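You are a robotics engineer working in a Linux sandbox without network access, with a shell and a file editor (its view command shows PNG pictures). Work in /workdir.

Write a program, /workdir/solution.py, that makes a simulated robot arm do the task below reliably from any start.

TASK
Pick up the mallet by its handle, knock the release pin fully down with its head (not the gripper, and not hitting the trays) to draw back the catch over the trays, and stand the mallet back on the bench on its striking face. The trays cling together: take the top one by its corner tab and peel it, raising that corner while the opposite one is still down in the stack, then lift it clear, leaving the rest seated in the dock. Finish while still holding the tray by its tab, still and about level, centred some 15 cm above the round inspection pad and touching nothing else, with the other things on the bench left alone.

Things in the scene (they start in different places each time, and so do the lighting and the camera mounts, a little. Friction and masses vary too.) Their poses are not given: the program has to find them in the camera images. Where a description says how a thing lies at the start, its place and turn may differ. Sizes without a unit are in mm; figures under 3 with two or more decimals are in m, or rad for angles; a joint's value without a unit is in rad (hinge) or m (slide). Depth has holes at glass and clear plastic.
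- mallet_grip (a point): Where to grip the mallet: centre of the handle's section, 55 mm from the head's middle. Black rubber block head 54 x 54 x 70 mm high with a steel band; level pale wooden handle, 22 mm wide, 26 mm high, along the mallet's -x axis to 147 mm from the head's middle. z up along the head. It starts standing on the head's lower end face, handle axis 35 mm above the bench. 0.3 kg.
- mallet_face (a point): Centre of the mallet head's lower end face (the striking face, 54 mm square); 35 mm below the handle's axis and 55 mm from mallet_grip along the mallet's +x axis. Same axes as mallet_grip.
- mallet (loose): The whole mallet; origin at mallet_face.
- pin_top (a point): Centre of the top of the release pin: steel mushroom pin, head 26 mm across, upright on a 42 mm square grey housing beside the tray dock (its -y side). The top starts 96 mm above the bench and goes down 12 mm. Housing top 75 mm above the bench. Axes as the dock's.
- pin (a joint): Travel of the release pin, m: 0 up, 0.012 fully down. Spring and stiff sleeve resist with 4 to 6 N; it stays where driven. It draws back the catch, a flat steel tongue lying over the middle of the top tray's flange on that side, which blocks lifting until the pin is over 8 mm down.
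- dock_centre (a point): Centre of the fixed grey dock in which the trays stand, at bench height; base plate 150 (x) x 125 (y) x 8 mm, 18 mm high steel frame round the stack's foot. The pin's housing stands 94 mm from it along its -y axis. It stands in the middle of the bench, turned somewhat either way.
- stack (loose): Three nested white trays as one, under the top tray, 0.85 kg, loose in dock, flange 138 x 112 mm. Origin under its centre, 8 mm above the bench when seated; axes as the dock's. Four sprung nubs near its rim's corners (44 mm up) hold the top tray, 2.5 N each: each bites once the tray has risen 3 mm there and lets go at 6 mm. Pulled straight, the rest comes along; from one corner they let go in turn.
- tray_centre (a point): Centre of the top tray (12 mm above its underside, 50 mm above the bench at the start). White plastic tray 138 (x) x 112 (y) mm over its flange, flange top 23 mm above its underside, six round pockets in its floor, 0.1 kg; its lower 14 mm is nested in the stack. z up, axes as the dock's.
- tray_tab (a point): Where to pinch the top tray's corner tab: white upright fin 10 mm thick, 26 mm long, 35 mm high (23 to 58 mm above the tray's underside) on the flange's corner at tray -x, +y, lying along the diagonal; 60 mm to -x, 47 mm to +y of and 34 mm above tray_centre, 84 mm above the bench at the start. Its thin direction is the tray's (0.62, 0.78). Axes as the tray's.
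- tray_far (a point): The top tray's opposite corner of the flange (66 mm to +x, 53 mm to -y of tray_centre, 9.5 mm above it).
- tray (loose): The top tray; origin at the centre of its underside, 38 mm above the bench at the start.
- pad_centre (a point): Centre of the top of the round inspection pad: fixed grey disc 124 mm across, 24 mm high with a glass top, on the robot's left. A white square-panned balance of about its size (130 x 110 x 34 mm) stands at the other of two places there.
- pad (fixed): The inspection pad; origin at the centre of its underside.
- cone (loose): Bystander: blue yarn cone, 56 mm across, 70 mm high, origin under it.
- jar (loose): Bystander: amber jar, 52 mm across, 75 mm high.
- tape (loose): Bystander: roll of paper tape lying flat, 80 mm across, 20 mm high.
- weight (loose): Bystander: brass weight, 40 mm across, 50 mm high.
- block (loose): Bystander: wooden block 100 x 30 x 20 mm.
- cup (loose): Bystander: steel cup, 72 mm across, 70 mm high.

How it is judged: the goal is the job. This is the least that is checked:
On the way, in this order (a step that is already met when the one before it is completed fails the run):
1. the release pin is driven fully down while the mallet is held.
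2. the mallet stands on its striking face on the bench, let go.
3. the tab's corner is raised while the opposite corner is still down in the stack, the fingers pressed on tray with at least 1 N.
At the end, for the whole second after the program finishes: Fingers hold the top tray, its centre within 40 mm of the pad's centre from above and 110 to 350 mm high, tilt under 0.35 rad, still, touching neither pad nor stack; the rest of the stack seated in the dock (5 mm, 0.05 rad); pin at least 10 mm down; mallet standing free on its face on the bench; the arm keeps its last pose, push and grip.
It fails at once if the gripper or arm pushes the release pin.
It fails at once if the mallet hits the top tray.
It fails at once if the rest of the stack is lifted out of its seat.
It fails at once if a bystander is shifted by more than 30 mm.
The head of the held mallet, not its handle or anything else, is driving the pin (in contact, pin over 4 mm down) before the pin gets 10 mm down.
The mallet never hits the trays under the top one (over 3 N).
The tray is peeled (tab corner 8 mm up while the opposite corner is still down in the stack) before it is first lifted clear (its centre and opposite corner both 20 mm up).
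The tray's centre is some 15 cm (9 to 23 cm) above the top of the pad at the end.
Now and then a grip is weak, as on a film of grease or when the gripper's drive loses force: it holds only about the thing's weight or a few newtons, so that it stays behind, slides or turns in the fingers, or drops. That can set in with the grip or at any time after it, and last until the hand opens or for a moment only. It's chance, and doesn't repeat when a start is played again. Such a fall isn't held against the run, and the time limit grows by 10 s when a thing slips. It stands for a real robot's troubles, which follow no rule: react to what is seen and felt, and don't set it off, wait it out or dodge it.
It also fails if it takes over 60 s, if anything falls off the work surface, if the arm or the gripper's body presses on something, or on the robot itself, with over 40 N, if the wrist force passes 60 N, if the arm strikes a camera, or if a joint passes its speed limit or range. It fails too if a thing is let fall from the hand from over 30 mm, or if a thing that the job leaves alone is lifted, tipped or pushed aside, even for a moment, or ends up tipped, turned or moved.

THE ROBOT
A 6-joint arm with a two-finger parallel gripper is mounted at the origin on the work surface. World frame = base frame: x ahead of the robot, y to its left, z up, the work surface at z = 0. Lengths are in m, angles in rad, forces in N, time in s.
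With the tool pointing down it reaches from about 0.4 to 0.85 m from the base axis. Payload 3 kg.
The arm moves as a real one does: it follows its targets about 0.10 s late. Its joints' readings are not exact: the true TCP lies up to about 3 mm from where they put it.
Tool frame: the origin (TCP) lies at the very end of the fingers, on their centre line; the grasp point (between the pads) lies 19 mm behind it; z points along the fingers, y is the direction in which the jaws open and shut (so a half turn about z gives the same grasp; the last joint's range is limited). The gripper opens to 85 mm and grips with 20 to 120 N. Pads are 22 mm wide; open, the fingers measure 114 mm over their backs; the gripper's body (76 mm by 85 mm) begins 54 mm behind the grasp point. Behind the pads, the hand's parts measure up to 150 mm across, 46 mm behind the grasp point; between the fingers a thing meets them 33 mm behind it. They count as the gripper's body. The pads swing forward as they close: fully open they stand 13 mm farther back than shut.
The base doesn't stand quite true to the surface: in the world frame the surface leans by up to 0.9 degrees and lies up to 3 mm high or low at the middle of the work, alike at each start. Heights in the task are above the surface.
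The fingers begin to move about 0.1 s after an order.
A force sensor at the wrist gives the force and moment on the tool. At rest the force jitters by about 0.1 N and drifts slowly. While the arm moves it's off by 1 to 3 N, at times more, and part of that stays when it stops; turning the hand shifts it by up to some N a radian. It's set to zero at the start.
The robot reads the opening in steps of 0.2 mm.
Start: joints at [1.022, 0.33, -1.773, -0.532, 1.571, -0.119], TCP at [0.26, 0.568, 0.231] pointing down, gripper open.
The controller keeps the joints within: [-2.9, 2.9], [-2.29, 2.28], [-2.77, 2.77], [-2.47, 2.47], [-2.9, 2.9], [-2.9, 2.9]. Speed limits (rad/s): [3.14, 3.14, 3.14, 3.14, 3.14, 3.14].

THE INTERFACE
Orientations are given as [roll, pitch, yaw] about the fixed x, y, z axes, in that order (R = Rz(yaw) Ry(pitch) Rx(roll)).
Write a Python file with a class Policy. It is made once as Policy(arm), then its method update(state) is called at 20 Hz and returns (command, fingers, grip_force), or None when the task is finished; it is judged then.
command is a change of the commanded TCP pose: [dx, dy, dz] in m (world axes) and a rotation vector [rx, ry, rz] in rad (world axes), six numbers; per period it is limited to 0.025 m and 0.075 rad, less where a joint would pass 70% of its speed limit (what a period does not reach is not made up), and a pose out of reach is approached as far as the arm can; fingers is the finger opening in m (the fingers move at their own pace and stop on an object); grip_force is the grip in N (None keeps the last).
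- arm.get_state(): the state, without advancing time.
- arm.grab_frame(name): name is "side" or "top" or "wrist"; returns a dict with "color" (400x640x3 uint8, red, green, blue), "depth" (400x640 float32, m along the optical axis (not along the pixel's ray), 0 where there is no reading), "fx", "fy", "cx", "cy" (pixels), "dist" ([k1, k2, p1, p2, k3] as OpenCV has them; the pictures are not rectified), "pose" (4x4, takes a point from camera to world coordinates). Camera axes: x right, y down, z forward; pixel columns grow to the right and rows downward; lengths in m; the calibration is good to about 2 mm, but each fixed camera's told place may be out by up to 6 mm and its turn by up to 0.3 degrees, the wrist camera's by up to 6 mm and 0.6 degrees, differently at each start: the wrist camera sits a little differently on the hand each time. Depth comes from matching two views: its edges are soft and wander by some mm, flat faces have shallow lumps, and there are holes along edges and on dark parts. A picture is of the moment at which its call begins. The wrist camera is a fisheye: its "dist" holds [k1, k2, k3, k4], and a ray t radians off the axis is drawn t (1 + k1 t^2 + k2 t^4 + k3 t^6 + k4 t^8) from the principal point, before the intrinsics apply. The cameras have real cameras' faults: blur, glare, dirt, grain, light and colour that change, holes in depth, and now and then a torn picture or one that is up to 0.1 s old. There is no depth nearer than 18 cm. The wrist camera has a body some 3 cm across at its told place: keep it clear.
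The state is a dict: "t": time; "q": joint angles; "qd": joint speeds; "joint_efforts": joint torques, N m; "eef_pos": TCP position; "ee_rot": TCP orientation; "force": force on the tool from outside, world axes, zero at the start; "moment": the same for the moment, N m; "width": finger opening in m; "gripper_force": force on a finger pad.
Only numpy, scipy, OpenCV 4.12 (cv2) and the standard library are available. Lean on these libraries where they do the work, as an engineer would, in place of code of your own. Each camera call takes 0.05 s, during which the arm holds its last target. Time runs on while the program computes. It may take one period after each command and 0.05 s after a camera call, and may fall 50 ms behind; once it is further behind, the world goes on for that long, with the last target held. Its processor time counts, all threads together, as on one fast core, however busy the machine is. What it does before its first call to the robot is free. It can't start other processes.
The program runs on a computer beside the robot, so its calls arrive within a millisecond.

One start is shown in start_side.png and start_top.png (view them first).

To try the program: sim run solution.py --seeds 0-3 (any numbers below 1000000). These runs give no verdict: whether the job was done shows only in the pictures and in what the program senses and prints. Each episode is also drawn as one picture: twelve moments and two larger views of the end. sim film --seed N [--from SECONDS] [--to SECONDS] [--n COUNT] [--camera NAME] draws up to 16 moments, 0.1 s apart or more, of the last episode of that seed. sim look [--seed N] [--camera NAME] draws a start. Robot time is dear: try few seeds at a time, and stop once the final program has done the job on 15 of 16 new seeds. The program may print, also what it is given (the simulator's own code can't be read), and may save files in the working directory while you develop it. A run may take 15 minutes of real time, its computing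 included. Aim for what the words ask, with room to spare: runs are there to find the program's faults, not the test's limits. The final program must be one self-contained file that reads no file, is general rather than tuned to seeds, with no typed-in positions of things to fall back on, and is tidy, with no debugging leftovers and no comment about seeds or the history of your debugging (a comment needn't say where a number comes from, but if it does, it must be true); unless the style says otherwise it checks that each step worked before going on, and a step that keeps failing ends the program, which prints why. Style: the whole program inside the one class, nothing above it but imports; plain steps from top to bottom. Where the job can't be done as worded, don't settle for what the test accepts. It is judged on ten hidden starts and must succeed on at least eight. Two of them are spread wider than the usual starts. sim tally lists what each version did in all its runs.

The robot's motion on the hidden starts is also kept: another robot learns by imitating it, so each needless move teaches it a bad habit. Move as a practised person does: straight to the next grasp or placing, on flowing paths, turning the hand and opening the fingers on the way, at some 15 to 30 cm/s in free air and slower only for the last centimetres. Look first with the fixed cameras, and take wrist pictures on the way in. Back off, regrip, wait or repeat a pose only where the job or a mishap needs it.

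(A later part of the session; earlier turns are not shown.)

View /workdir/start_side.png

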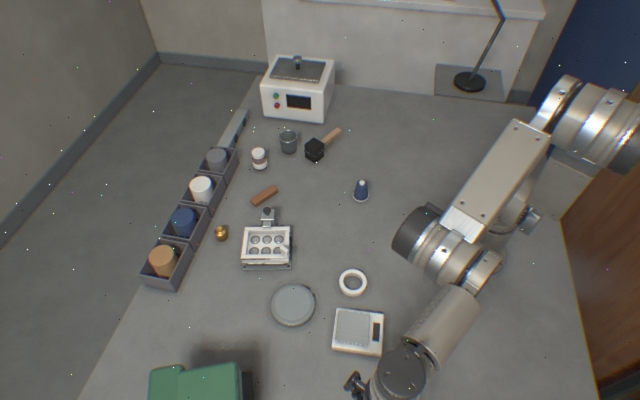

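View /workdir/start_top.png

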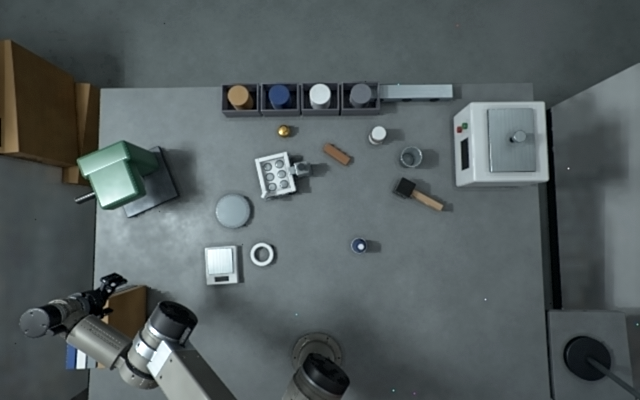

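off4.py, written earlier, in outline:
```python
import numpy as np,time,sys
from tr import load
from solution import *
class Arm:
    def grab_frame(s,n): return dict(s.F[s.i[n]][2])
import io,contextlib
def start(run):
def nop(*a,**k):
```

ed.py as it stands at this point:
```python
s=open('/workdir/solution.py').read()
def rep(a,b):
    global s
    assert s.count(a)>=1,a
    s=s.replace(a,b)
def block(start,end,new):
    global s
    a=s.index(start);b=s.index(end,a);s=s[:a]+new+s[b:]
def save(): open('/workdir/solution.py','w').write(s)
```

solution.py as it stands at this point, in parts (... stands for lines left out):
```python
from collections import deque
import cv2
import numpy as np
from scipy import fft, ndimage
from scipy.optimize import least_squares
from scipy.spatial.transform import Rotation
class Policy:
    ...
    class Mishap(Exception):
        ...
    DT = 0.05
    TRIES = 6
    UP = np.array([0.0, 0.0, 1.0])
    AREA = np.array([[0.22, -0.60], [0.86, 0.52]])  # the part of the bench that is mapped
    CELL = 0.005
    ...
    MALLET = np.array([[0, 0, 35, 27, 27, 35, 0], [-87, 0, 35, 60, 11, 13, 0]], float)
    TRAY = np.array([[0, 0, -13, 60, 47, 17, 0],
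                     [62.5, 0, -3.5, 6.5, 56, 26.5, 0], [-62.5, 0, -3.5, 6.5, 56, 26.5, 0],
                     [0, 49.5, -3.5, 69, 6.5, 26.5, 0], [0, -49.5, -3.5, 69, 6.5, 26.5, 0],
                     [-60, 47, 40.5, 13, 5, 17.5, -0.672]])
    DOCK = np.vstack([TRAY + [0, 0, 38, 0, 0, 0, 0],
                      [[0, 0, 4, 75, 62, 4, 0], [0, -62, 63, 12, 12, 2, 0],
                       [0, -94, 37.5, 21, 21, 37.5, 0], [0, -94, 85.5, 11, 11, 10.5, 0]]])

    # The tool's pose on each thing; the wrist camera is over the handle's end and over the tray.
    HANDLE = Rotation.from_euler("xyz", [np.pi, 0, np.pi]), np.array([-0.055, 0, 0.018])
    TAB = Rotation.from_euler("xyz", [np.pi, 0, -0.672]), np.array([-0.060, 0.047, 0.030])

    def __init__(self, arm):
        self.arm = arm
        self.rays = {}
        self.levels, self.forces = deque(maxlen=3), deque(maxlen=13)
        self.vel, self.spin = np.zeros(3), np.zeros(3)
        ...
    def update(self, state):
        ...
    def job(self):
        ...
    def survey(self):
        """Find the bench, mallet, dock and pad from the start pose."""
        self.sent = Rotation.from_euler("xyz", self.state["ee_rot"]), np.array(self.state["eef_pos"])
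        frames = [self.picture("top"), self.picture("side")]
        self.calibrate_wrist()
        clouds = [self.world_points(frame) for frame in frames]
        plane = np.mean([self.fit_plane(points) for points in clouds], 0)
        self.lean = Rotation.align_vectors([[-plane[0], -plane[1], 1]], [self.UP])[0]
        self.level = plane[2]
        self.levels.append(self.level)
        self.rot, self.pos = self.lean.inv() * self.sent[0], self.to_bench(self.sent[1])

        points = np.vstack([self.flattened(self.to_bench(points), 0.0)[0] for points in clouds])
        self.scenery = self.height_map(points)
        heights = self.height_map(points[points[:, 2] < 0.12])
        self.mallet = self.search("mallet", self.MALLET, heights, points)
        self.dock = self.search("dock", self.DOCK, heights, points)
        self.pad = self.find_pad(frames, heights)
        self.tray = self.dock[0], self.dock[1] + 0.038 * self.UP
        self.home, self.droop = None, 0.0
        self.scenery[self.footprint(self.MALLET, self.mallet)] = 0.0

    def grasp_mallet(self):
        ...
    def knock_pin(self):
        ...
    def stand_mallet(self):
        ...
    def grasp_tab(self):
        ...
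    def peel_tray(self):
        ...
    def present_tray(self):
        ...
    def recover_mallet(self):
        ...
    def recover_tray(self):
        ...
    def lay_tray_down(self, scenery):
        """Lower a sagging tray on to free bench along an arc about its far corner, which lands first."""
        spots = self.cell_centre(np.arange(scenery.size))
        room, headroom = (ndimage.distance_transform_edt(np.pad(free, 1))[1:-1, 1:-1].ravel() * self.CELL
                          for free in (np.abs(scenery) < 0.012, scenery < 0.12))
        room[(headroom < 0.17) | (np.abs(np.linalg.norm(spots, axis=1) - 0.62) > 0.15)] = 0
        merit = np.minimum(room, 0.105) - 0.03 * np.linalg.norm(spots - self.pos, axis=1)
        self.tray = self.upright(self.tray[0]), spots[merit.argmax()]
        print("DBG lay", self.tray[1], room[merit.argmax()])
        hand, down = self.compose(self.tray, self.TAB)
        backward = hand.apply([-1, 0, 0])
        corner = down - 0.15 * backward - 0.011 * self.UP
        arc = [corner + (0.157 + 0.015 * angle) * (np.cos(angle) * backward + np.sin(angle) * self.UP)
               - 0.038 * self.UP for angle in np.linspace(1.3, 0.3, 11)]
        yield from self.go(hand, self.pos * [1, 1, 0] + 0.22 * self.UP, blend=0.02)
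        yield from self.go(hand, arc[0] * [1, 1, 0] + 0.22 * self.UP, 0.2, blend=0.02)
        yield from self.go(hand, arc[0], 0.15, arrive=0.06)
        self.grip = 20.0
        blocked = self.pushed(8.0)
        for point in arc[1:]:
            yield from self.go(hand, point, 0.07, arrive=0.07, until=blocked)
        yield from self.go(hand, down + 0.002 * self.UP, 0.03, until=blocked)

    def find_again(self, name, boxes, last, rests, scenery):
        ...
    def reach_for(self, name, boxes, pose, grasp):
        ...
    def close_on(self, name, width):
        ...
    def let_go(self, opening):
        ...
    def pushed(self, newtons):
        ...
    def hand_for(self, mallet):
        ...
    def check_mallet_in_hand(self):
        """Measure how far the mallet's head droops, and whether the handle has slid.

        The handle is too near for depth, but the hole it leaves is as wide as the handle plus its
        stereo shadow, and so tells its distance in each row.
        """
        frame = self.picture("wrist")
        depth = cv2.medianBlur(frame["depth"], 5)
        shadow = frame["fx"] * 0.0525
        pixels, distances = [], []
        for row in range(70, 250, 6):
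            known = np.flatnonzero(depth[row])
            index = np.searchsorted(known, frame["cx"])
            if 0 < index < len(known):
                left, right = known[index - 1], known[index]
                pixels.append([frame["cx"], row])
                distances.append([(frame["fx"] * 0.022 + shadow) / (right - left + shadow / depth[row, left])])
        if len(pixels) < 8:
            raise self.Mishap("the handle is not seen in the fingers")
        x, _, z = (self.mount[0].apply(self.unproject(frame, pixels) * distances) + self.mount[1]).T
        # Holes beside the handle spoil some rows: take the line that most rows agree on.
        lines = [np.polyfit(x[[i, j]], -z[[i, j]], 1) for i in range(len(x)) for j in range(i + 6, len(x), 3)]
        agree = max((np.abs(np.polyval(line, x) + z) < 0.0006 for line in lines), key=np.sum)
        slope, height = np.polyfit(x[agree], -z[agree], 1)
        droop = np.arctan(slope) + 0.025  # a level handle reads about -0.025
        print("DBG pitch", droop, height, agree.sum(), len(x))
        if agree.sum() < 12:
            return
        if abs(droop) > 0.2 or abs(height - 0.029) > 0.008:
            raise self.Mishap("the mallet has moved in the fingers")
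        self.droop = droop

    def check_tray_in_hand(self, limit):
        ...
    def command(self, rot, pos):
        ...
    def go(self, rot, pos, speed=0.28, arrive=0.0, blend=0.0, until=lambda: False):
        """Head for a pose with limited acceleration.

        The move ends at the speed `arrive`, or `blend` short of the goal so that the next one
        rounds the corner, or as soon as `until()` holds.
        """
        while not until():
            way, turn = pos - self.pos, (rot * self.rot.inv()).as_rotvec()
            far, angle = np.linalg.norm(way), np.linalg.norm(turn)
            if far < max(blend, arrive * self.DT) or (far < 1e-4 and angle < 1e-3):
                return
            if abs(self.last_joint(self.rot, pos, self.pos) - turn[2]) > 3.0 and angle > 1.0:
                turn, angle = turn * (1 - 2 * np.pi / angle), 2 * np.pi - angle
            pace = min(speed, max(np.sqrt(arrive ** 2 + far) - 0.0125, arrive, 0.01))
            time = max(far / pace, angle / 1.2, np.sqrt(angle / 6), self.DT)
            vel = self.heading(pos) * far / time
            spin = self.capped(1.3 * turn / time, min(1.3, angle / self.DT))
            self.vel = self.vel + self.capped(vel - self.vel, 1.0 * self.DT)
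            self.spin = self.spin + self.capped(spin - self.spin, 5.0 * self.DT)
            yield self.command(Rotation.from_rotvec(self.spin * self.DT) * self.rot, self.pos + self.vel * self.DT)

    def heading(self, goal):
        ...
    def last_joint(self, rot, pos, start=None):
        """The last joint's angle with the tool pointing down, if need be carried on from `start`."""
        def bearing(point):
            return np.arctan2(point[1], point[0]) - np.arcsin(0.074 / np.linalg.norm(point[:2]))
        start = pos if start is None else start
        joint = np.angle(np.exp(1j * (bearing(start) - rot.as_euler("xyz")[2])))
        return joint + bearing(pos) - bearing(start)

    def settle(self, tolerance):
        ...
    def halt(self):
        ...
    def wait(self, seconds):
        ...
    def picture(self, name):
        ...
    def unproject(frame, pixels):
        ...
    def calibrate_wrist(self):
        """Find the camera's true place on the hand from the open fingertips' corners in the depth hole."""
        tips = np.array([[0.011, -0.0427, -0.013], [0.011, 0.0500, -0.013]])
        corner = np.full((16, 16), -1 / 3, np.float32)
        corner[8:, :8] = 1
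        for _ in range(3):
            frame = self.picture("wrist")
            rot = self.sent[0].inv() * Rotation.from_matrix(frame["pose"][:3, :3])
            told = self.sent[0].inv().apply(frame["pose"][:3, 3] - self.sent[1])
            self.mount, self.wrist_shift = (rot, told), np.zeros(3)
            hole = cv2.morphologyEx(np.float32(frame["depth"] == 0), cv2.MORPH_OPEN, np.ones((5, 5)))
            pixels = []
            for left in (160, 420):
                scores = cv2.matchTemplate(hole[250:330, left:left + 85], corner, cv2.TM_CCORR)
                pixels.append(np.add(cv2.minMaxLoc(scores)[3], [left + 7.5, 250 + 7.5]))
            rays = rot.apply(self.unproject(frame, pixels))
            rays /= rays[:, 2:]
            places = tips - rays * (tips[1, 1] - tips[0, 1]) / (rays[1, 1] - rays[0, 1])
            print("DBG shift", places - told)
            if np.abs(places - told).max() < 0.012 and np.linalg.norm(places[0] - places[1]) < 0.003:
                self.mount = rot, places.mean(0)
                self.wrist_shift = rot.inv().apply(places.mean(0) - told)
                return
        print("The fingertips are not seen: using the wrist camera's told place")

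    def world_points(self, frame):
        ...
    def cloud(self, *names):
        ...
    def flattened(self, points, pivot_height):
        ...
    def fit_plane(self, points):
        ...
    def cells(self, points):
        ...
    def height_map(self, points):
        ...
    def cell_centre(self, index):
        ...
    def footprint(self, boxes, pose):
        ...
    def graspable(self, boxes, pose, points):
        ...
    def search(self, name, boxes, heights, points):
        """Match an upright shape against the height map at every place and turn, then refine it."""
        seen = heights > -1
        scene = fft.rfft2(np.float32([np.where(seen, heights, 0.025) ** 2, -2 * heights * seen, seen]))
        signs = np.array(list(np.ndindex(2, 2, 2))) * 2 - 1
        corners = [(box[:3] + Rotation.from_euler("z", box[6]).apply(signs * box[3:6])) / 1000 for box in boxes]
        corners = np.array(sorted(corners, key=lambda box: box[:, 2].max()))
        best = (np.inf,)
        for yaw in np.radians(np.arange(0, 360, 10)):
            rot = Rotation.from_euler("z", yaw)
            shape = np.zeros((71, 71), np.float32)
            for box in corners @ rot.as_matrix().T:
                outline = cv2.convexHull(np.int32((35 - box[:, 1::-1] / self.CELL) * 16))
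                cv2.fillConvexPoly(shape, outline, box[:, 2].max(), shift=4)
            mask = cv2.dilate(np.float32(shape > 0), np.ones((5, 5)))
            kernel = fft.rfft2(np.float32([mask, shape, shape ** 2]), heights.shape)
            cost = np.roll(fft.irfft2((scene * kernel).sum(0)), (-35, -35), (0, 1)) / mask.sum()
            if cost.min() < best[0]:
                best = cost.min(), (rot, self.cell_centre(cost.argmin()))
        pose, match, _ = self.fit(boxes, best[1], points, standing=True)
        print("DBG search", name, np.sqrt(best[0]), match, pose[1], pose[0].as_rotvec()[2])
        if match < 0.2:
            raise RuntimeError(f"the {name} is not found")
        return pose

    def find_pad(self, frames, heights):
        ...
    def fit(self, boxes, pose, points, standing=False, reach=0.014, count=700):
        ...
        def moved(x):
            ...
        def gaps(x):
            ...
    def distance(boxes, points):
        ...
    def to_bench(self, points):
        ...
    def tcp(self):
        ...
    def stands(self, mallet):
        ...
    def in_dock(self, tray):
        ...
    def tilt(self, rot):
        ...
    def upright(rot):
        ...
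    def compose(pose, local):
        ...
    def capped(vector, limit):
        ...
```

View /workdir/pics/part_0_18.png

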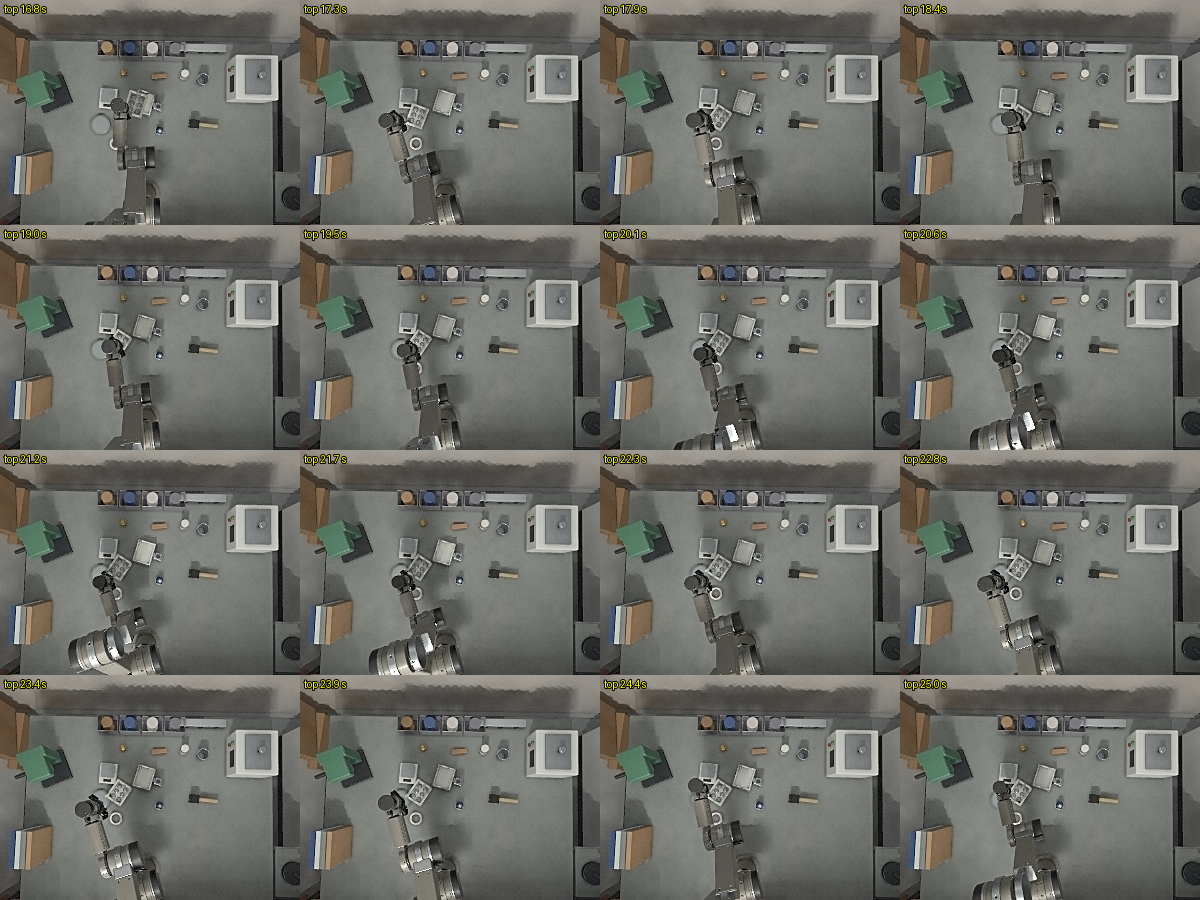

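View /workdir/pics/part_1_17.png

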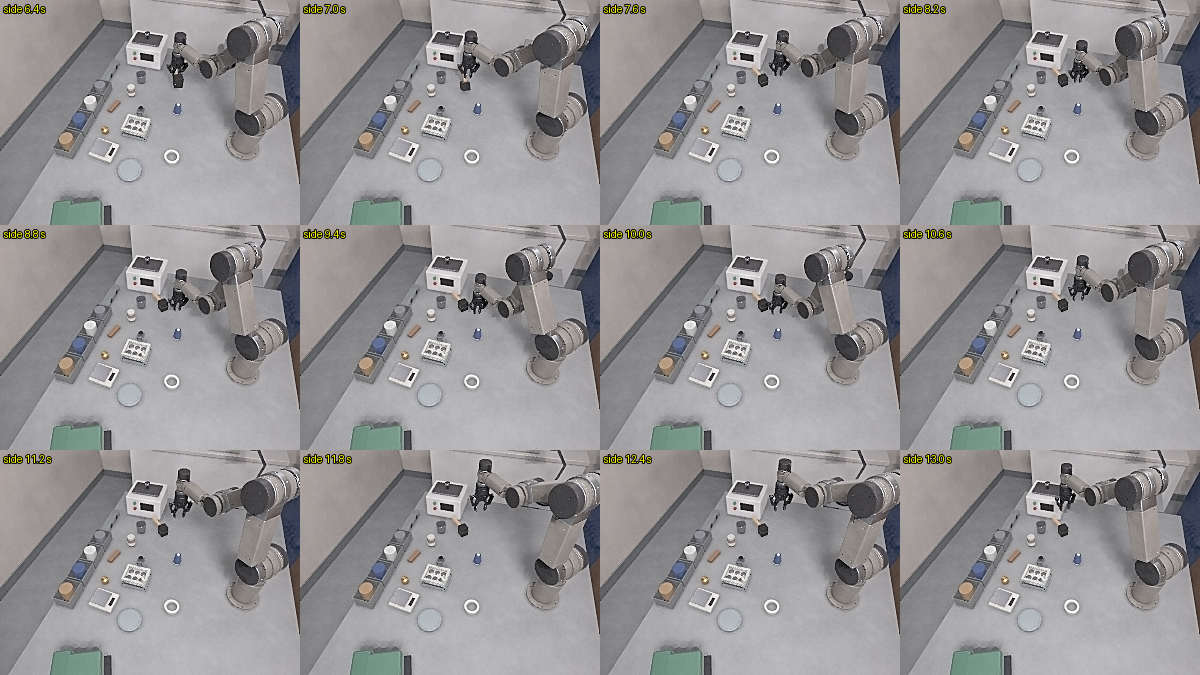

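```bash
cd /workdir; cat > off6.py <<'E'
from off4 import *
S=[[4.6,-3.2,4.8],[4,2.2,3.6],[6,-2.9,2.2],[.7,-2.3,6.2],[.5,-1.7,-1.9],[-3,-3.2,.7],[1.4,-3.5,7.2]]
for r in range(10,19):
    p,arm,F=start(r);S.append(p.mount[0].apply(p.wrist_shift)*1000)
S=np.array(S);print(S.round(1),S.mean(0),S.std(0))
E
python3 off6.py
```

```text
[[ 4.6000 -3.2000  4.8000]
 [ 4.0000  2.2000  3.6000]
 [ 6.0000 -2.9000  2.2000]
 [ 0.7000 -2.3000  6.2000]
 [ 0.5000 -1.7000 -1.9000]
 [-3.0000 -3.2000  0.7000]
 [ 1.4000 -3.5000  7.2000]
 [ 5.4000  2.0000 -0.4000]
 [ 6.5000 -3.7000  1.1000]
 [ 4.2000 -3.2000  4.1000]
 [ 1.2000 -4.8000  6.1000]
 [-1.1000 -1.5000  7.8000]
 [ 0.4000  3.9000  6.5000]
 [ 4.5000 -2.5000  7.4000]
 [-2.3000 -1.0000  6.6000]
 [ 4.4000 -0.9000  6.6000]] [ 2.3354 -1.6435  4.2807] [ 2.8852  2.3389  2.9809]
```

```bash
cd /workdir; python3 - <<'E'
from ed import *
rep("[[0.011, -0.0427, -0.013], [0.011, 0.0500, -0.013]]","[[0.011, -0.0441, -0.013], [0.011, 0.0517, -0.013]]")
rep("[-0.055, 0, 0.018]","[-0.055, 0, 0.016]")
rep("[-0.060, 0.047, 0.030]","[-0.060, 0.047, 0.029]")
rep("abs(height - 0.029)","abs(height - 0.031)")
rep("np.minimum(room, 0.105) - 0.03 *","np.minimum(room, 0.10) - 0.01 *")
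save()
E
cat > off7.py <<'E'
from off4 import *
import solution,re
src=open('solution.py').read()
for un,mode in ((.025,'max'),(.04,'max'),(.04,'top')):
  s=src.replace("heights, 0.025)","heights, %f)"%un).replace("        best = (np.inf,)\n","        best = (np.inf,);C=[]\n").replace("            if cost.min() < best[0]:","            C.append(cost)\n            if cost.min() < best[0]:").replace('        print("DBG search"','        C=np.min(C,0).ravel();far=np.linalg.norm(self.cell_centre(np.arange(C.size))-best[1][1],axis=1)>.03;self.m=getattr(self,"m",[])+[best[0]**.5,C[far].min()**.5,match]\n        print("DBG search"')
  if mode=='top': s=s.replace("        heights = self.height_map(points[points[:, 2] < 0.12])\n","        a,b=[self.flattened(self.to_bench(q), 0.0)[0] for q in clouds];a,b=[self.height_map(q[q[:,2]<.12]) for q in (a,b)];heights=np.where(a>-1,a,b)\n")
  g={};exec(s,g);import off4;off4.Policy=g['Policy'];M=np.array([start(r)[0].m for r in range(10,19)]);print(un,mode);print(M)
E
python3 off7.py
```

```text
0.025 max
[[ 0.0189  0.0233  0.4854  0.0160  0.0282  0.6806]
 [ 0.0219  0.0236  0.5649  0.0179  0.0281  0.6000]
 [ 0.0165  0.0234  0.5925  0.0180  0.0278  0.5833]
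 [ 0.0197  0.0238  0.5549  0.0172  0.0274  0.5703]
 [ 0.0172  0.0232  0.6329  0.0168  0.0275  0.6457]
 [ 0.0159  0.0239  0.5543  0.0179  0.0276  0.6794]
 [ 0.0200  0.0238  0.6004  0.0187  0.0285  0.6632]
 [ 0.0174  0.0237  0.6316  0.0163  0.0287  0.6120]
 [ 0.0204  0.0235  0.5458  0.0186  0.0285  0.6278]]
0.04 max
[[ 0.0199  0.0260  0.4854  0.0168  0.0285  0.6806]
 [ 0.0222  0.0280  0.5649  0.0182  0.0283  0.6000]
 [ 0.0172  0.0273  0.5925  0.0181  0.0279  0.5833]
 [ 0.0200  0.0263  0.5549  0.0173  0.0274  0.5703]
 [ 0.0180  0.0255  0.6329  0.0173  0.0278  0.6457]
 [ 0.0165  0.0275  0.5543  0.0183  0.0280  0.6794]
 [ 0.0204  0.0267  0.6004  0.0189  0.0286  0.6632]
 [ 0.0187  0.0266  0.6316  0.0168  0.0289  0.6120]
 [ 0.0209  0.0260  0.5458  0.0187  0.0286  0.6278]]
0.04 top
[[ 0.0184  0.0276  0.5597  0.0146  0.0282  0.6806]
 [ 0.0154  0.0274  0.5592  0.0139  0.0274  0.6000]
 [ 0.0176  0.0275  0.5925  0.0156  0.0277  0.5833]
 [ 0.0168  0.0267  0.5674  0.0129  0.0276  0.6088]
 [ 0.0168  0.0260  0.6364  0.0160  0.0270  0.6457]
 [ 0.0156  0.0279  0.5549  0.0164  0.0284  0.6293]
 [ 0.0192  0.0270  0.5851  0.0167  0.0284  0.6491]
 [ 0.0181  0.0275  0.6316  0.0145  0.0281  0.6140]
 [ 0.0172  0.0262  0.5255  0.0158  0.0276  0.6278]]
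```

```bash
cd /workdir; python3 - <<'E'
from ed import *
import ed,re
rep("heights, 0.025)","heights, 0.04)")
block("        points = np.vstack([self.flattened(self.to_bench(points), 0.0)","        self.mallet = self.search",'''        clouds = [self.flattened(self.to_bench(points), 0.0)[0] for points in clouds]
        points = np.vstack(clouds)
        self.scenery = self.height_map(points)
        top, side = (self.height_map(cloud[cloud[:, 2] < 0.12]) for cloud in clouds)
        heights = np.where(top > -1, top, side)
''')
rep('''        shadow = frame["fx"] * 0.0525
''','''        shadow = frame["fx"] * 0.0525  # focal length times stereo baseline
''')
rep('''        def bearing(point):
''','''        def bearing(point):  # the tool sits 74 mm to the side of the arm's plane
''')
rep('''                turn, angle = turn * (1 - 2 * np.pi / angle), 2 * np.pi - angle
''','''                turn, angle = turn * (1 - 2 * np.pi / angle), 2 * np.pi - angle  # the long way stays in range
''')
save()
E
python3 - <<'E'
import sys;sys.path.insert(0,'/workdir')
import os;os.chdir('/workdir')
from off4 import *
for r in range(10,19):
    arm=Arm();p,arm,F=start(r);p.survey()
E
cp solution.py with_dbg.py; sed -i '/print("DBG/d' solution.py; cat solution.py
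```

```text
DBG shift [[ 0.0082  0.0021 -0.0048]
 [ 0.0075  0.0021 -0.0048]]
DBG search mallet 0.01838946 0.5597345132743363 [ 0.5562 -0.2745  0.0000] 1.8525583388275502
DBG search dock 0.014551805 0.680628272251309 [ 0.6581 -0.0020  0.0000] -0.19588336609494705
DBG pad 1.9381014970482373 [ 0.3675  0.2975  0.0000]
DBG shift [[ 0.0088 -0.0038 -0.0033]
 [ 0.0091 -0.0038 -0.0033]]
DBG search mallet 0.015368003 0.5591603053435115 [ 0.3734 -0.3222  0.0000] 1.4028099793887545
DBG search dock 0.013871976 0.6 [ 0.4952 -0.0167  0.0000] -0.5089453390149357
DBG pad 1.8183765165141372 [ 0.4225  0.4125  0.0000]
DBG shift [[ 0.0066 -0.0032 -0.0002]
 [ 0.0065 -0.0032 -0.0002]]
DBG search mallet 0.017582411 0.5925233644859813 [ 0.5613 -0.2251  0.0000] 2.135419546365214
DBG search dock 0.015601787 0.5833333333333334 [ 0.5364  0.0131  0.0000] 0.2949324055725211
DBG pad 1.8462453689731535 [ 0.5375  0.2925  0.0000]
DBG shift [[ 0.0033 -0.0049  0.0019]
 [ 0.0038 -0.0049  0.0019]]
DBG search mallet 0.016765267 0.5674157303370787 [ 0.5669 -0.1185  0.0000] 1.978476268624403
DBG search dock 0.0129486425 0.6088328075709779 [ 0.4807  0.0722  0.0000] -0.19247304541066962
DBG pad 1.859095697324784 [ 0.5925  0.2475  0.0000]
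DBG shift [[ 0.0009 -0.0015  0.0037]
 [ 0.0014 -0.0015  0.0037]]
DBG search mallet 0.01683511 0.6363636363636364 [ 0.5104 -0.2272  0.0000] 1.4096328071977695
DBG search dock 0.016047914 0.645655877342419 [ 0.6488  0.0152  0.0000] -0.40599927398171415
DBG pad 1.774193525314331 [ 0.6325  0.3475  0.0000]
DBG shift [[ 0.0027  0.0041  0.0023]
 [ 0.0027  0.0041  0.0023]]
DBG search mallet 0.015601117 0.5549132947976878 [ 0.4225 -0.1488  0.0000] 1.943508014733901
DBG search dock 0.016438462 0.6293103448275862 [ 0.5840  0.0190  0.0000] -0.2925857963708684
DBG pad 1.7870438536659616 [ 0.4075  0.4325  0.0000]
DBG shift [[ 0.0068 -0.0026  0.0033]
 [ 0.0071 -0.0026  0.0033]]
DBG search mallet 0.019232951 0.5851272015655578 [ 0.4498 -0.2894  0.0000] 1.4812115411800497
DBG search dock 0.01665993 0.6490630323679727 [ 0.5724  0.0282  0.0000] -0.25404434670812537
DBG pad 1.8705711071608497 [ 0.4275  0.3025  0.0000]
DBG shift [[-0.0005 -0.0010  0.0025]
 [ 0.0004 -0.0010  0.0025]]
DBG search mallet 0.018057179 0.631578947368421 [ 0.4056 -0.2682  0.0000] 1.9601909319310973
DBG search dock 0.014542997 0.6140065146579805 [ 0.5882  0.0571  0.0000] 0.012373449110987374
DBG pad 1.8511634017600387 [ 0.5375  0.3075  0.0000]
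DBG shift [[ 0.0065 -0.0009  0.0024]
 [ 0.0071 -0.0009  0.0024]]
DBG search mallet 0.017180178 0.5255319148936171 [ 0.4430 -0.3399  0.0000] 1.8450181924465598
DBG search dock 0.015796203 0.6278260869565218 [ 0.4961 -0.0564  0.0000] -0.28127734511180086
DBG pad 1.88315700976575 [ 0.5725  0.3225  0.0000]
from collections import deque

import cv2
import numpy as np
from scipy import fft, ndimage
from scipy.optimize import least_squares
from scipy.spatial.transform import Rotation


class Policy:
    """Knock the release pin down with the mallet, then peel off the top tray and hold it over the pad.

    The steps are generators that yield one command a period. A pose is a pair (rotation, position)
    in the bench frame: the world frame leaned and shifted so that the bench is z = 0.
    """

    class Mishap(Exception):
        """A step went wrong in a way that another try may put right."""

    DT = 0.05
    TRIES = 6
    UP = np.array([0.0, 0.0, 1.0])
    AREA = np.array([[0.22, -0.60], [0.86, 0.52]])  # the part of the bench that is mapped
    CELL = 0.005

    # Shapes as boxes: centre and half sizes in mm, then the turn about z. The last box is the part
    # to grip. The tray's boxes reach well below it, so that a fit cannot settle on their undersides.
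    MALLET = np.array([[0, 0, 35, 27, 27, 35, 0], [-87, 0, 35, 60, 11, 13, 0]], float)
    TRAY = np.array([[0, 0, -13, 60, 47, 17, 0],
                     [62.5, 0, -3.5, 6.5, 56, 26.5, 0], [-62.5, 0, -3.5, 6.5, 56, 26.5, 0],
                     [0, 49.5, -3.5, 69, 6.5, 26.5, 0], [0, -49.5, -3.5, 69, 6.5, 26.5, 0],
                     [-60, 47, 40.5, 13, 5, 17.5, -0.672]])
    DOCK = np.vstack([TRAY + [0, 0, 38, 0, 0, 0, 0],
                      [[0, 0, 4, 75, 62, 4, 0], [0, -62, 63, 12, 12, 2, 0],
                       [0, -94, 37.5, 21, 21, 37.5, 0], [0, -94, 85.5, 11, 11, 10.5, 0]]])

    # The tool's pose on each thing; the wrist camera is over the handle's end and over the tray.
    HANDLE = Rotation.from_euler("xyz", [np.pi, 0, np.pi]), np.array([-0.055, 0, 0.016])
    TAB = Rotation.from_euler("xyz", [np.pi, 0, -0.672]), np.array([-0.060, 0.047, 0.029])

    def __init__(self, arm):
        self.arm = arm
        self.rays = {}
        self.levels, self.forces = deque(maxlen=3), deque(maxlen=13)
        self.vel, self.spin = np.zeros(3), np.zeros(3)
        self.fingers, self.grip = 0.085, 100.0
        self.held_width, self.watch_grip, self.weak_periods = 0.0, False, 0
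        self.steps = self.job()

    def update(self, state):
        self.state = state
        self.forces.append(state["force"][2])
        try:
            return next(self.steps, None)
        except (RuntimeError, self.Mishap) as reason:
            print("Stopped:", reason)
            return None

    # ---------------------------------------------------------------- the job

    def job(self):
        self.survey()

        self.pin_down = False
        for _ in range(self.TRIES):
            try:
                yield from self.grasp_mallet()
                if not self.pin_down:
                    yield from self.knock_pin()
                yield from self.stand_mallet()
                break
            except self.Mishap as mishap:
                print(f"{self.state['t']:.1f} s: {mishap}")
                yield from self.recover_mallet()
                if self.pin_down and self.stands(self.mallet):
                    break
        else:
            raise RuntimeError("the work with the mallet keeps failing")

        for _ in range(self.TRIES):
            try:
                yield from self.grasp_tab()
                if self.in_dock(self.tray):
                    yield from self.peel_tray()
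                yield from self.present_tray()
                break
            except self.Mishap as mishap:
                print(f"{self.state['t']:.1f} s: {mishap}")
                yield from self.recover_tray()
        else:
            raise RuntimeError("the work with the tray keeps failing")
        print(f"{self.state['t']:.1f} s: pin down, mallet standing, tray held over the pad")

    def survey(self):
        """Find the bench, mallet, dock and pad from the start pose."""
        self.sent = Rotation.from_euler("xyz", self.state["ee_rot"]), np.array(self.state["eef_pos"])
        frames = [self.picture("top"), self.picture("side")]
        self.calibrate_wrist()
        clouds = [self.world_points(frame) for frame in frames]
        plane = np.mean([self.fit_plane(points) for points in clouds], 0)
        self.lean = Rotation.align_vectors([[-plane[0], -plane[1], 1]], [self.UP])[0]
        self.level = plane[2]
        self.levels.append(self.level)
        self.rot, self.pos = self.lean.inv() * self.sent[0], self.to_bench(self.sent[1])

        clouds = [self.flattened(self.to_bench(points), 0.0)[0] for points in clouds]
        points = np.vstack(clouds)
        self.scenery = self.height_map(points)
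        top, side = (self.height_map(cloud[cloud[:, 2] < 0.12]) for cloud in clouds)
        heights = np.where(top > -1, top, side)
        self.mallet = self.search("mallet", self.MALLET, heights, points)
        self.dock = self.search("dock", self.DOCK, heights, points)
        self.pad = self.find_pad(frames, heights)
        self.tray = self.dock[0], self.dock[1] + 0.038 * self.UP
        self.home, self.droop = None, 0.0
        self.scenery[self.footprint(self.MALLET, self.mallet)] = 0.0

    def grasp_mallet(self):
        self.fingers, self.grip = 0.044, 100.0
        surveyed = self.mallet
        self.mallet = yield from self.reach_for("mallet", self.MALLET, self.mallet, self.HANDLE)
        if self.home is None:
            # The fixed cameras' error, as seen at the mallet, holds for the other things too.
            error = (self.mallet[1] - surveyed[1]) * [1, 1, 0]
            self.dock, self.tray = [(rot, pos + error) for rot, pos in (self.dock, self.tray)]
            self.pad = self.pad + error
            self.home = self.upright(self.mallet[0]), self.mallet[1] * [1, 1, 0]
        yield from self.close_on("handle", 0.022)
        self.droop = 0.0
        yield from self.go(self.rot, self.pos * [1, 1, 0] + 0.145 * self.UP, blend=0.04)

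    def knock_pin(self):
        """One stroke from above that slows down for the pin's hard stop."""
        on_pin = self.home[0], self.dock[1] + self.dock[0].apply([0, -0.094, 0.096])
        hand, touch = self.hand_for(on_pin)
        yield from self.go(hand, touch + 0.032 * self.UP, blend=0.025)
        self.check_mallet_in_hand()
        hand, touch = self.hand_for(on_pin)
        stopped = self.pushed(11.0)
        yield from self.go(hand, touch - 0.009 * self.UP, 0.15, arrive=0.015, until=stopped)
        yield from self.go(hand, touch - 0.020 * self.UP, 0.015, until=stopped)
        depth = touch[2] - self.tcp()[2]
        self.pin_down = stopped() and depth > 0.006
        self.halt()
        yield from self.go(hand, touch + 0.035 * self.UP, blend=0.02)
        if not self.pin_down:
            raise self.Mishap("the pin's stop was not felt where it should be")

    def stand_mallet(self):
        """Stand the mallet where it was, and look at it on the way up."""
        hand, down = self.hand_for(self.home)
        yield from self.go(hand, down + 0.125 * self.UP, blend=0.04)
        self.check_mallet_in_hand()
        self.mallet = self.home
        hand, down = self.hand_for(self.home)
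        landed = self.pushed(5.0)
        yield from self.go(hand, down + 0.012 * self.UP, 0.25, arrive=0.06, until=landed)
        yield from self.go(hand, down, 0.06, until=landed)
        if self.pos[2] > down[2] + 0.02:
            raise self.Mishap("the mallet met something on its way down")
        yield from self.settle(0.0025)
        yield from self.let_go(0.040)
        yield from self.go(hand, down + 0.125 * self.UP, arrive=0.2)
        for _ in range(3):
            seen, match, _ = self.fit(self.MALLET, self.home, self.cloud("wrist"))
            if match > 0.7 and self.stands(seen):
                return
            yield from self.wait(0.15)
        raise self.Mishap("the mallet is not seen standing")

    def grasp_tab(self):
        self.fingers, self.grip = 0.032, 60.0
        hand, tab = self.compose(self.tray, self.TAB)
        if np.linalg.norm(self.pos - tab) < 0.02:  # a regrip: the fingers are still round the tab
            yield from self.go(hand, tab, 0.05)
        else:
            self.tray = yield from self.reach_for("tray", self.TRAY, self.tray, self.TAB)
        yield from self.close_on("tab", 0.010)

    def peel_tray(self):
        """Swing the tray up about its far corner, so that the nubs let go in turn, and draw it out."""
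        stuck = self.pushed(-12.0)
        hand, tab = self.rot, np.r_[self.pos[:2], self.tcp()[2]]
        hinge = self.tray[1] + self.tray[0].apply([0.066, -0.053, 0.007])
        wrist = tab + hand.apply([0, 0, -0.3]) - hinge
        for share in np.linspace(0, 1, 25):
            swing, ahead = (Rotation.from_rotvec(hand.apply([0, -0.07 * (1 - np.cos(np.pi * part)), 0]))
                            for part in (share, min(share + 0.06, 1)))
            # The big joints stick at first and then lag, which would force the far corner down:
            # start with a lift too small for a nub to bite, and send the wrist's centre ahead.
            lead = np.interp(share, [0.2, 0.45], [0.0025, 0.001]) * self.UP
            if share > 0:
                lead += ahead.apply(wrist) - swing.apply(wrist)
            yield self.command(swing * hand, hinge + swing.apply(tab - hinge) + lead)
            if stuck():
                raise self.Mishap("the tray does not peel")
        self.check_tray_in_hand(0.006)
        yield from self.go(self.rot, self.pos + 0.025 * self.UP, 0.08, arrive=0.08, until=stuck)
        if stuck():
            raise self.Mishap("the tray does not come free")

    def present_tray(self):
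        """Carry the tray's centre to 15 cm over the pad, and check it with the fixed cameras."""
        goal = self.upright(self.tray[0]), self.pad + (0.150 - 0.012) * self.UP
        hand, tab = self.compose(goal, self.TAB)
        yield from self.go(hand, self.pos * [1, 1, 0] + 0.17 * self.UP, blend=0.04)
        self.check_tray_in_hand(0.012)
        yield from self.go(hand, tab)
        for _ in range(3):
            yield from self.wait(0.2)
            self.check_tray_in_hand(0.012)
            seen, match, _ = self.fit(self.TRAY, goal, self.cloud("top", "side"), reach=0.02)
            if match < 0.5 or np.linalg.norm(seen[1] - goal[1]) > 0.03:
                continue
            if self.tilt(seen[0]) < 0.12:
                yield from self.wait(self.DT)
                return
            yield from self.go(self.upright(seen[0]) * seen[0].inv() * self.rot, tab)
        raise self.Mishap("the tray is not seen level over the pad")

    # ---------------------------------------------------------------- after a mishap

    def recover_mallet(self):
        """Put the mallet down if it is still between the fingers, and see where it is."""
        self.halt()
        self.watch_grip = False
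        if self.held_width:
            try:
                hand, down = self.hand_for(self.mallet)
                if np.linalg.norm((self.pos - down)[:2]) > 0.025:
                    self.mallet = self.home
                    hand, down = self.hand_for(self.home)
                    yield from self.go(self.rot, self.pos * [1, 1, 0] + 0.18 * self.UP, blend=0.03)
                    yield from self.go(hand, down + 0.16 * self.UP, blend=0.03)
                    yield from self.go(hand, down + 0.07 * self.UP, arrive=0.04)
                yield from self.go(hand, down + 0.002 * self.UP, 0.04, until=self.pushed(6.0))
            except self.Mishap as mishap:
                print(f"{self.state['t']:.1f} s: {mishap}")
        yield from self.let_go(0.044)
        on_face, on_side, on_front = Rotation.from_euler("xy", [[0, 0], [90, 0], [0, 90]], degrees=True)
        rests = [(on_face, 0.0, 0.070), (on_side, 0.027, 0.054), (on_front, 0.027, 0.174)]
        rot, pos = yield from self.find_again("mallet", self.MALLET, self.mallet, rests, self.scenery)
        if rot.apply(self.UP)[2] < 0:  # the shape is the same either way up
            rot, pos = self.compose((rot, pos), (Rotation.from_euler("x", np.pi), 0.07 * self.UP))
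        self.mallet = rot, pos
        if self.tilt(rot) > 0.7:
            raise RuntimeError("the mallet has fallen over")

    def recover_tray(self):
        """Put the tray down if it is still between the fingers, and see where it is."""
< truncated lines 296-473 >
... :2] * (floor - eye[2]) / rays[:, 2:]).T
        on_floor = (depth > 0) & (x < 0.10) & (np.abs(y) < np.minimum(0.7 * (x - 0.018), 0.025))
        sags = eye[2] + rays[on_floor, 2] * depth[on_floor] - floor
        if len(sags) > 40 and np.median(sags) > limit:
            raise self.Mishap("the tray has sagged in the fingers")

    # ---------------------------------------------------------------- arm

    def command(self, rot, pos):
        """One period's command towards a pose, unless the grip has failed."""
        if self.state["width"] < self.held_width - 0.006:
            self.held_width = 0.0
            raise self.Mishap("the thing has slipped out of the fingers")
        weak = self.watch_grip and self.state["gripper_force"] < 0.7 * self.grip
        self.weak_periods = self.weak_periods + 1 if weak else 0
        if self.weak_periods > 1:
            raise self.Mishap("the grip has gone weak")
        self.rot, self.pos = rot, pos
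        rot, pos = self.lean * rot, self.lean.apply(pos) + self.level * self.UP
        move = self.capped(pos - self.sent[1], 0.024)
        turn = self.capped((rot * self.sent[0].inv()).as_rotvec(), 0.072)
        self.sent = Rotation.from_rotvec(turn) * self.sent[0], self.sent[1] + move
        return np.r_[move, turn], self.fingers, self.grip

    def go(self, rot, pos, speed=0.28, arrive=0.0, blend=0.0, until=lambda: False):
        """Head for a pose with limited acceleration.

        The move ends at the speed `arrive`, or `blend` short of the goal so that the next one
        rounds the corner, or as soon as `until()` holds.
        """
        while not until():
            way, turn = pos - self.pos, (rot * self.rot.inv()).as_rotvec()
            far, angle = np.linalg.norm(way), np.linalg.norm(turn)
            if far < max(blend, arrive * self.DT) or (far < 1e-4 and angle < 1e-3):
                return
            if abs(self.last_joint(self.rot, pos, self.pos) - turn[2]) > 3.0 and angle > 1.0:
                turn, angle = turn * (1 - 2 * np.pi / angle), 2 * np.pi - angle  # the long way stays in range
            pace = min(speed, max(np.sqrt(arrive ** 2 + far) - 0.0125, arrive, 0.01))
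            time = max(far / pace, angle / 1.2, np.sqrt(angle / 6), self.DT)
            vel = self.heading(pos) * far / time
            spin = self.capped(1.3 * turn / time, min(1.3, angle / self.DT))
            self.vel = self.vel + self.capped(vel - self.vel, 1.0 * self.DT)
            self.spin = self.spin + self.capped(spin - self.spin, 5.0 * self.DT)
            yield self.command(Rotation.from_rotvec(self.spin * self.DT) * self.rot, self.pos + self.vel * self.DT)

    def heading(self, goal):
        """Straight to the goal, except round the zone near the base that the tool cannot reach."""
        way = goal - self.pos
        share = -(self.pos[:2] @ way[:2]) / (way[:2] @ way[:2] + 1e-12)
        nearest = self.pos + share * way
        keep = min(0.41, np.linalg.norm(self.pos[:2]), np.linalg.norm(goal[:2]))
        if 0 < share < 1 and np.linalg.norm(nearest[:2]) < keep - 0.001:
            nearest[:2] *= keep / np.linalg.norm(nearest[:2])
            way = nearest - self.pos
        return way / (np.linalg.norm(way) + 1e-12)

    def last_joint(self, rot, pos, start=None):
        """The last joint's angle with the tool pointing down, if need be carried on from `start`."""
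        def bearing(point):  # the tool sits 74 mm to the side of the arm's plane
            return np.arctan2(point[1], point[0]) - np.arcsin(0.074 / np.linalg.norm(point[:2]))
        start = pos if start is None else start
        joint = np.angle(np.exp(1j * (bearing(start) - rot.as_euler("xyz")[2])))
        return joint + bearing(pos) - bearing(start)

    def settle(self, tolerance):
        """Give the arm a moment to catch up with its target."""
        for _ in range(6):
            if np.linalg.norm(self.tcp() - self.pos) < tolerance:
                return
            yield from self.wait(self.DT)

    def halt(self):
        self.vel, self.spin = np.zeros(3), np.zeros(3)

    def wait(self, seconds):
        self.halt()
        for _ in range(round(seconds / self.DT)):
            yield self.command(self.rot, self.pos)

    # ---------------------------------------------------------------- cameras

    def picture(self, name):
        frame = dict(self.arm.grab_frame(name), name=name, stride=3 if name == "wrist" else 1)
        if name not in self.rays:
            coarse = self.unproject(frame, np.mgrid[0:401:8, 0:641:8][::-1].transpose(1, 2, 0)).reshape(51, 81, 3)
            rows, columns = np.float32(np.mgrid[0:400:frame["stride"], 0:640:frame["stride"]]) / 8
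            self.rays[name] = cv2.remap(np.float32(coarse), columns, rows, cv2.INTER_LINEAR)
        return frame

    @staticmethod
    def unproject(frame, pixels):
        lens = cv2.fisheye if frame["name"] == "wrist" else cv2
        matrix = np.array([[frame["fx"], 0, frame["cx"]], [0, frame["fy"], frame["cy"]], [0, 0, 1]])
        flat = lens.undistortPoints(np.array(pixels, float).reshape(-1, 1, 2), matrix, np.array(frame["dist"]))
        return np.c_[flat[:, 0], np.ones(len(flat))]

    def calibrate_wrist(self):
        """Find the camera's true place on the hand from the open fingertips' corners in the depth hole."""
        tips = np.array([[0.011, -0.0441, -0.013], [0.011, 0.0517, -0.013]])
        corner = np.full((16, 16), -1 / 3, np.float32)
        corner[8:, :8] = 1
        for _ in range(3):
            frame = self.picture("wrist")
            rot = self.sent[0].inv() * Rotation.from_matrix(frame["pose"][:3, :3])
            told = self.sent[0].inv().apply(frame["pose"][:3, 3] - self.sent[1])
            self.mount, self.wrist_shift = (rot, told), np.zeros(3)
            hole = cv2.morphologyEx(np.float32(frame["depth"] == 0), cv2.MORPH_OPEN, np.ones((5, 5)))
            pixels = []
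            for left in (160, 420):
                scores = cv2.matchTemplate(hole[250:330, left:left + 85], corner, cv2.TM_CCORR)
                pixels.append(np.add(cv2.minMaxLoc(scores)[3], [left + 7.5, 250 + 7.5]))
            rays = rot.apply(self.unproject(frame, pixels))
            rays /= rays[:, 2:]
            places = tips - rays * (tips[1, 1] - tips[0, 1]) / (rays[1, 1] - rays[0, 1])
            if np.abs(places - told).max() < 0.012 and np.linalg.norm(places[0] - places[1]) < 0.003:
                self.mount = rot, places.mean(0)
                self.wrist_shift = rot.inv().apply(places.mean(0) - told)
                return
        print("The fingertips are not seen: using the wrist camera's told place")

    def world_points(self, frame):
        pose = frame["pose"][:3].copy()
        if frame["name"] == "wrist":
            pose[:, 3] += pose[:, :3] @ self.wrist_shift
        depth = frame["depth"][::frame["stride"], ::frame["stride"]]
        points = cv2.transform(self.rays[frame["name"]] * depth[..., None], pose)[depth > 0]
        x, y = points[:, 0], points[:, 1]
        return points[(x > self.AREA[0, 0]) & (x < self.AREA[1, 0]) & (y > self.AREA[0, 1]) & (y < self.AREA[1, 1])]

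    def cloud(self, *names):
        """Points in the bench frame. Wrist pictures also update the bench's height."""
        clouds = []
        for frame in [self.picture(name) for name in names]:
            tcp = self.tcp()
            wrist = frame["name"] == "wrist"
            points, plane = self.flattened(self.to_bench(self.world_points(frame)), tcp[2] if wrist else 0.0)
            if wrist:
                self.levels.append(self.level + plane @ [tcp[0], tcp[1], 1])
                level = np.median(self.levels)
                self.pos = self.pos - (level - self.level) * self.UP
                self.level = level
            clouds.append(points)
        return np.vstack(clouds)

    def flattened(self, points, pivot_height):
        """Turn and shift a cloud so that the bench seen in it is z = 0; also gives the plane as seen."""
        plane = self.fit_plane(points)
        z = points[:, 2] - points[:, :2] @ plane[:2] - plane[2]
        return np.c_[points[:, :2] + np.outer(z - pivot_height, plane[:2]), z], plane

    def fit_plane(self, points):
        low = points[np.abs(points[:, 2]) < 0.03][::7]
        if len(low) < 30:
            return np.zeros(3)
        terms = np.c_[low[:, :2], np.ones(len(low))]
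        flat = np.abs(low[:, 2] - np.percentile(low[:, 2], 40)) < 0.008
        for band in (0.006, 0.004, 0.004, 0.004):
            plane = np.linalg.lstsq(terms[flat], low[flat, 2], rcond=None)[0]
            flat = np.abs(terms @ plane - low[:, 2]) < band
        return plane

    # ---------------------------------------------------------------- finding things

    def cells(self, points):
        last = np.round((self.AREA[1] - self.AREA[0]) / self.CELL) - 1
        return tuple(np.clip((points[:, :2] - self.AREA[0]) / self.CELL, 0, last).astype(int).T)

    def height_map(self, points):
        """The highest point in each cell; -1 where nothing is seen."""
        heights = np.full(np.round((self.AREA[1] - self.AREA[0]) / self.CELL).astype(int), -1.0)
        np.maximum.at(heights, self.cells(points), points[:, 2])
        return heights

    def cell_centre(self, index):
        cells = np.stack(np.unravel_index(index, self.scenery.shape), -1)
        return (self.AREA[0] + (cells + 0.5) * self.CELL) @ np.eye(2, 3)

    def footprint(self, boxes, pose):
        """The cells under and close round an upright shape."""
        local = pose[0].inv().apply(self.cell_centre(np.arange(self.scenery.size)) - pose[1]) * [1, 1, 0]
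        return self.distance(boxes * [1, 1, 0, 1, 1, 1, 1], local).reshape(self.scenery.shape) < 0.015

    def graspable(self, boxes, pose, points):
        """Whether a fitted shape is not sunk in the bench, and the top of its handle or tab is seen."""
        local = pose[0].inv().apply(points - pose[1])
        upper = local[local[:, 2] > boxes[-1, 2] / 1000]
        return pose[1][2] > -0.005 and np.sum(self.distance(boxes[-1:], upper) < 0.003) > 12

    def search(self, name, boxes, heights, points):
        """Match an upright shape against the height map at every place and turn, then refine it."""
        seen = heights > -1
        scene = fft.rfft2(np.float32([np.where(seen, heights, 0.04) ** 2, -2 * heights * seen, seen]))
        signs = np.array(list(np.ndindex(2, 2, 2))) * 2 - 1
        corners = [(box[:3] + Rotation.from_euler("z", box[6]).apply(signs * box[3:6])) / 1000 for box in boxes]
        corners = np.array(sorted(corners, key=lambda box: box[:, 2].max()))
        best = (np.inf,)
        for yaw in np.radians(np.arange(0, 360, 10)):
            rot = Rotation.from_euler("z", yaw)
            shape = np.zeros((71, 71), np.float32)
            for box in corners @ rot.as_matrix().T:
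                outline = cv2.convexHull(np.int32((35 - box[:, 1::-1] / self.CELL) * 16))
                cv2.fillConvexPoly(shape, outline, box[:, 2].max(), shift=4)
            mask = cv2.dilate(np.float32(shape > 0), np.ones((5, 5)))
            kernel = fft.rfft2(np.float32([mask, shape, shape ** 2]), heights.shape)
            cost = np.roll(fft.irfft2((scene * kernel).sum(0)), (-35, -35), (0, 1)) / mask.sum()
            if cost.min() < best[0]:
                best = cost.min(), (rot, self.cell_centre(cost.argmin()))
        pose, match, _ = self.fit(boxes, best[1], points, standing=True)
        if match < 0.2:
            raise RuntimeError(f"the {name} is not found")
        return pose

    def find_pad(self, frames, heights):
        """The pad's glass top is a round hole in depth inside a raised rim."""
        glass = np.zeros_like(heights)
        for frame in frames:
            rays = self.rays[frame["name"]][frame["depth"] == 0] @ frame["pose"][:3, :3].T
            eye = frame["pose"][:3, 3]
            spots = eye[:2] + rays[:, :2] * (0.024 - eye[2]) / rays[:, 2:]
            glass += (np.histogram2d(*spots.T, heights.shape, self.AREA.T)[0] > 0) / len(frames)
        radius = np.hypot(*np.mgrid[-13:14, -13:14]) * self.CELL
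        disc, rim = radius < 0.05, np.abs(radius - 0.058) < 0.004
        score = cv2.filter2D(glass, -1, disc / disc.sum())
        score += cv2.filter2D(np.float32(np.abs(heights - 0.021) < 0.01), -1, rim / rim.sum())
        if score.max() < 1.1:
            raise RuntimeError("the pad is not found")
        return self.cell_centre(score.argmax()) + 0.024 * self.UP

    def fit(self, boxes, pose, points, standing=False, reach=0.014, count=700):
        """Fit a shape to the points within reach of it: the pose, the share of points on it, the cost."""
        points = points[(points[:, 2] > 0.012) & (np.abs(points - pose[1]).max(1) < 0.18)]
        points = points[::len(points) // 3000 + 1]
        points = points[self.distance(boxes, pose[0].inv().apply(points - pose[1])) < reach]
        points = points[::len(points) // count + 1]
        if len(points) < 60:
            return pose, 0.0, np.inf

        def moved(x):
            dx, dy, yaw, dz, roll, pitch = np.r_[x, 0, 0, 0][:6]
            return Rotation.from_rotvec(np.multiply([roll, pitch, yaw], 15)) * pose[0], pose[1] + [dx, dy, dz]

        def gaps(x):
            rot, pos = moved(x)
            return self.distance(boxes, (points - pos) @ rot.as_matrix())

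        result = least_squares(gaps, np.zeros(3 if standing else 6), loss="soft_l1", f_scale=reach / 14,
                               x_scale=0.01, ftol=1e-3, max_nfev=15)
        return moved(result.x), np.mean(np.abs(result.fun) < 0.003), result.cost / len(points)

    @staticmethod
    def distance(boxes, points):
        """Signed distance from each point to a shape."""
        x, y, z = points.T[:, None, :] - boxes.T[:3, :, None] / 1000
        cos, sin = np.cos(boxes[:, 6:]), np.sin(boxes[:, 6:])
        out = np.abs([cos * x + sin * y, cos * y - sin * x, z]) - boxes.T[3:6, :, None] / 1000
        return (np.linalg.norm(np.maximum(out, 0), axis=0) + np.minimum(out.max(0), 0)).min(0)

    # ---------------------------------------------------------------- geometry

    def to_bench(self, points):
        return (points - self.level * self.UP) @ self.lean.as_matrix()

    def tcp(self):
        return self.to_bench(self.state["eef_pos"])

    def stands(self, mallet):
        return self.tilt(mallet[0]) < 0.08 and abs(mallet[1][2]) < 0.006

    def in_dock(self, tray):
        return np.linalg.norm((tray[1] - self.dock[1])[:2]) < 0.025

    def tilt(self, rot):
        return np.arccos(np.clip(rot.apply(self.UP)[2], -1, 1))

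    @staticmethod
    def upright(rot):
        return Rotation.from_euler("z", rot.as_euler("xyz")[2])

    @staticmethod
    def compose(pose, local):
        return pose[0] * local[0], pose[1] + pose[0].apply(local[1])

    @staticmethod
    def capped(vector, limit):
        return vector * min(1.0, limit / (np.linalg.norm(vector) + 1e-12))
```

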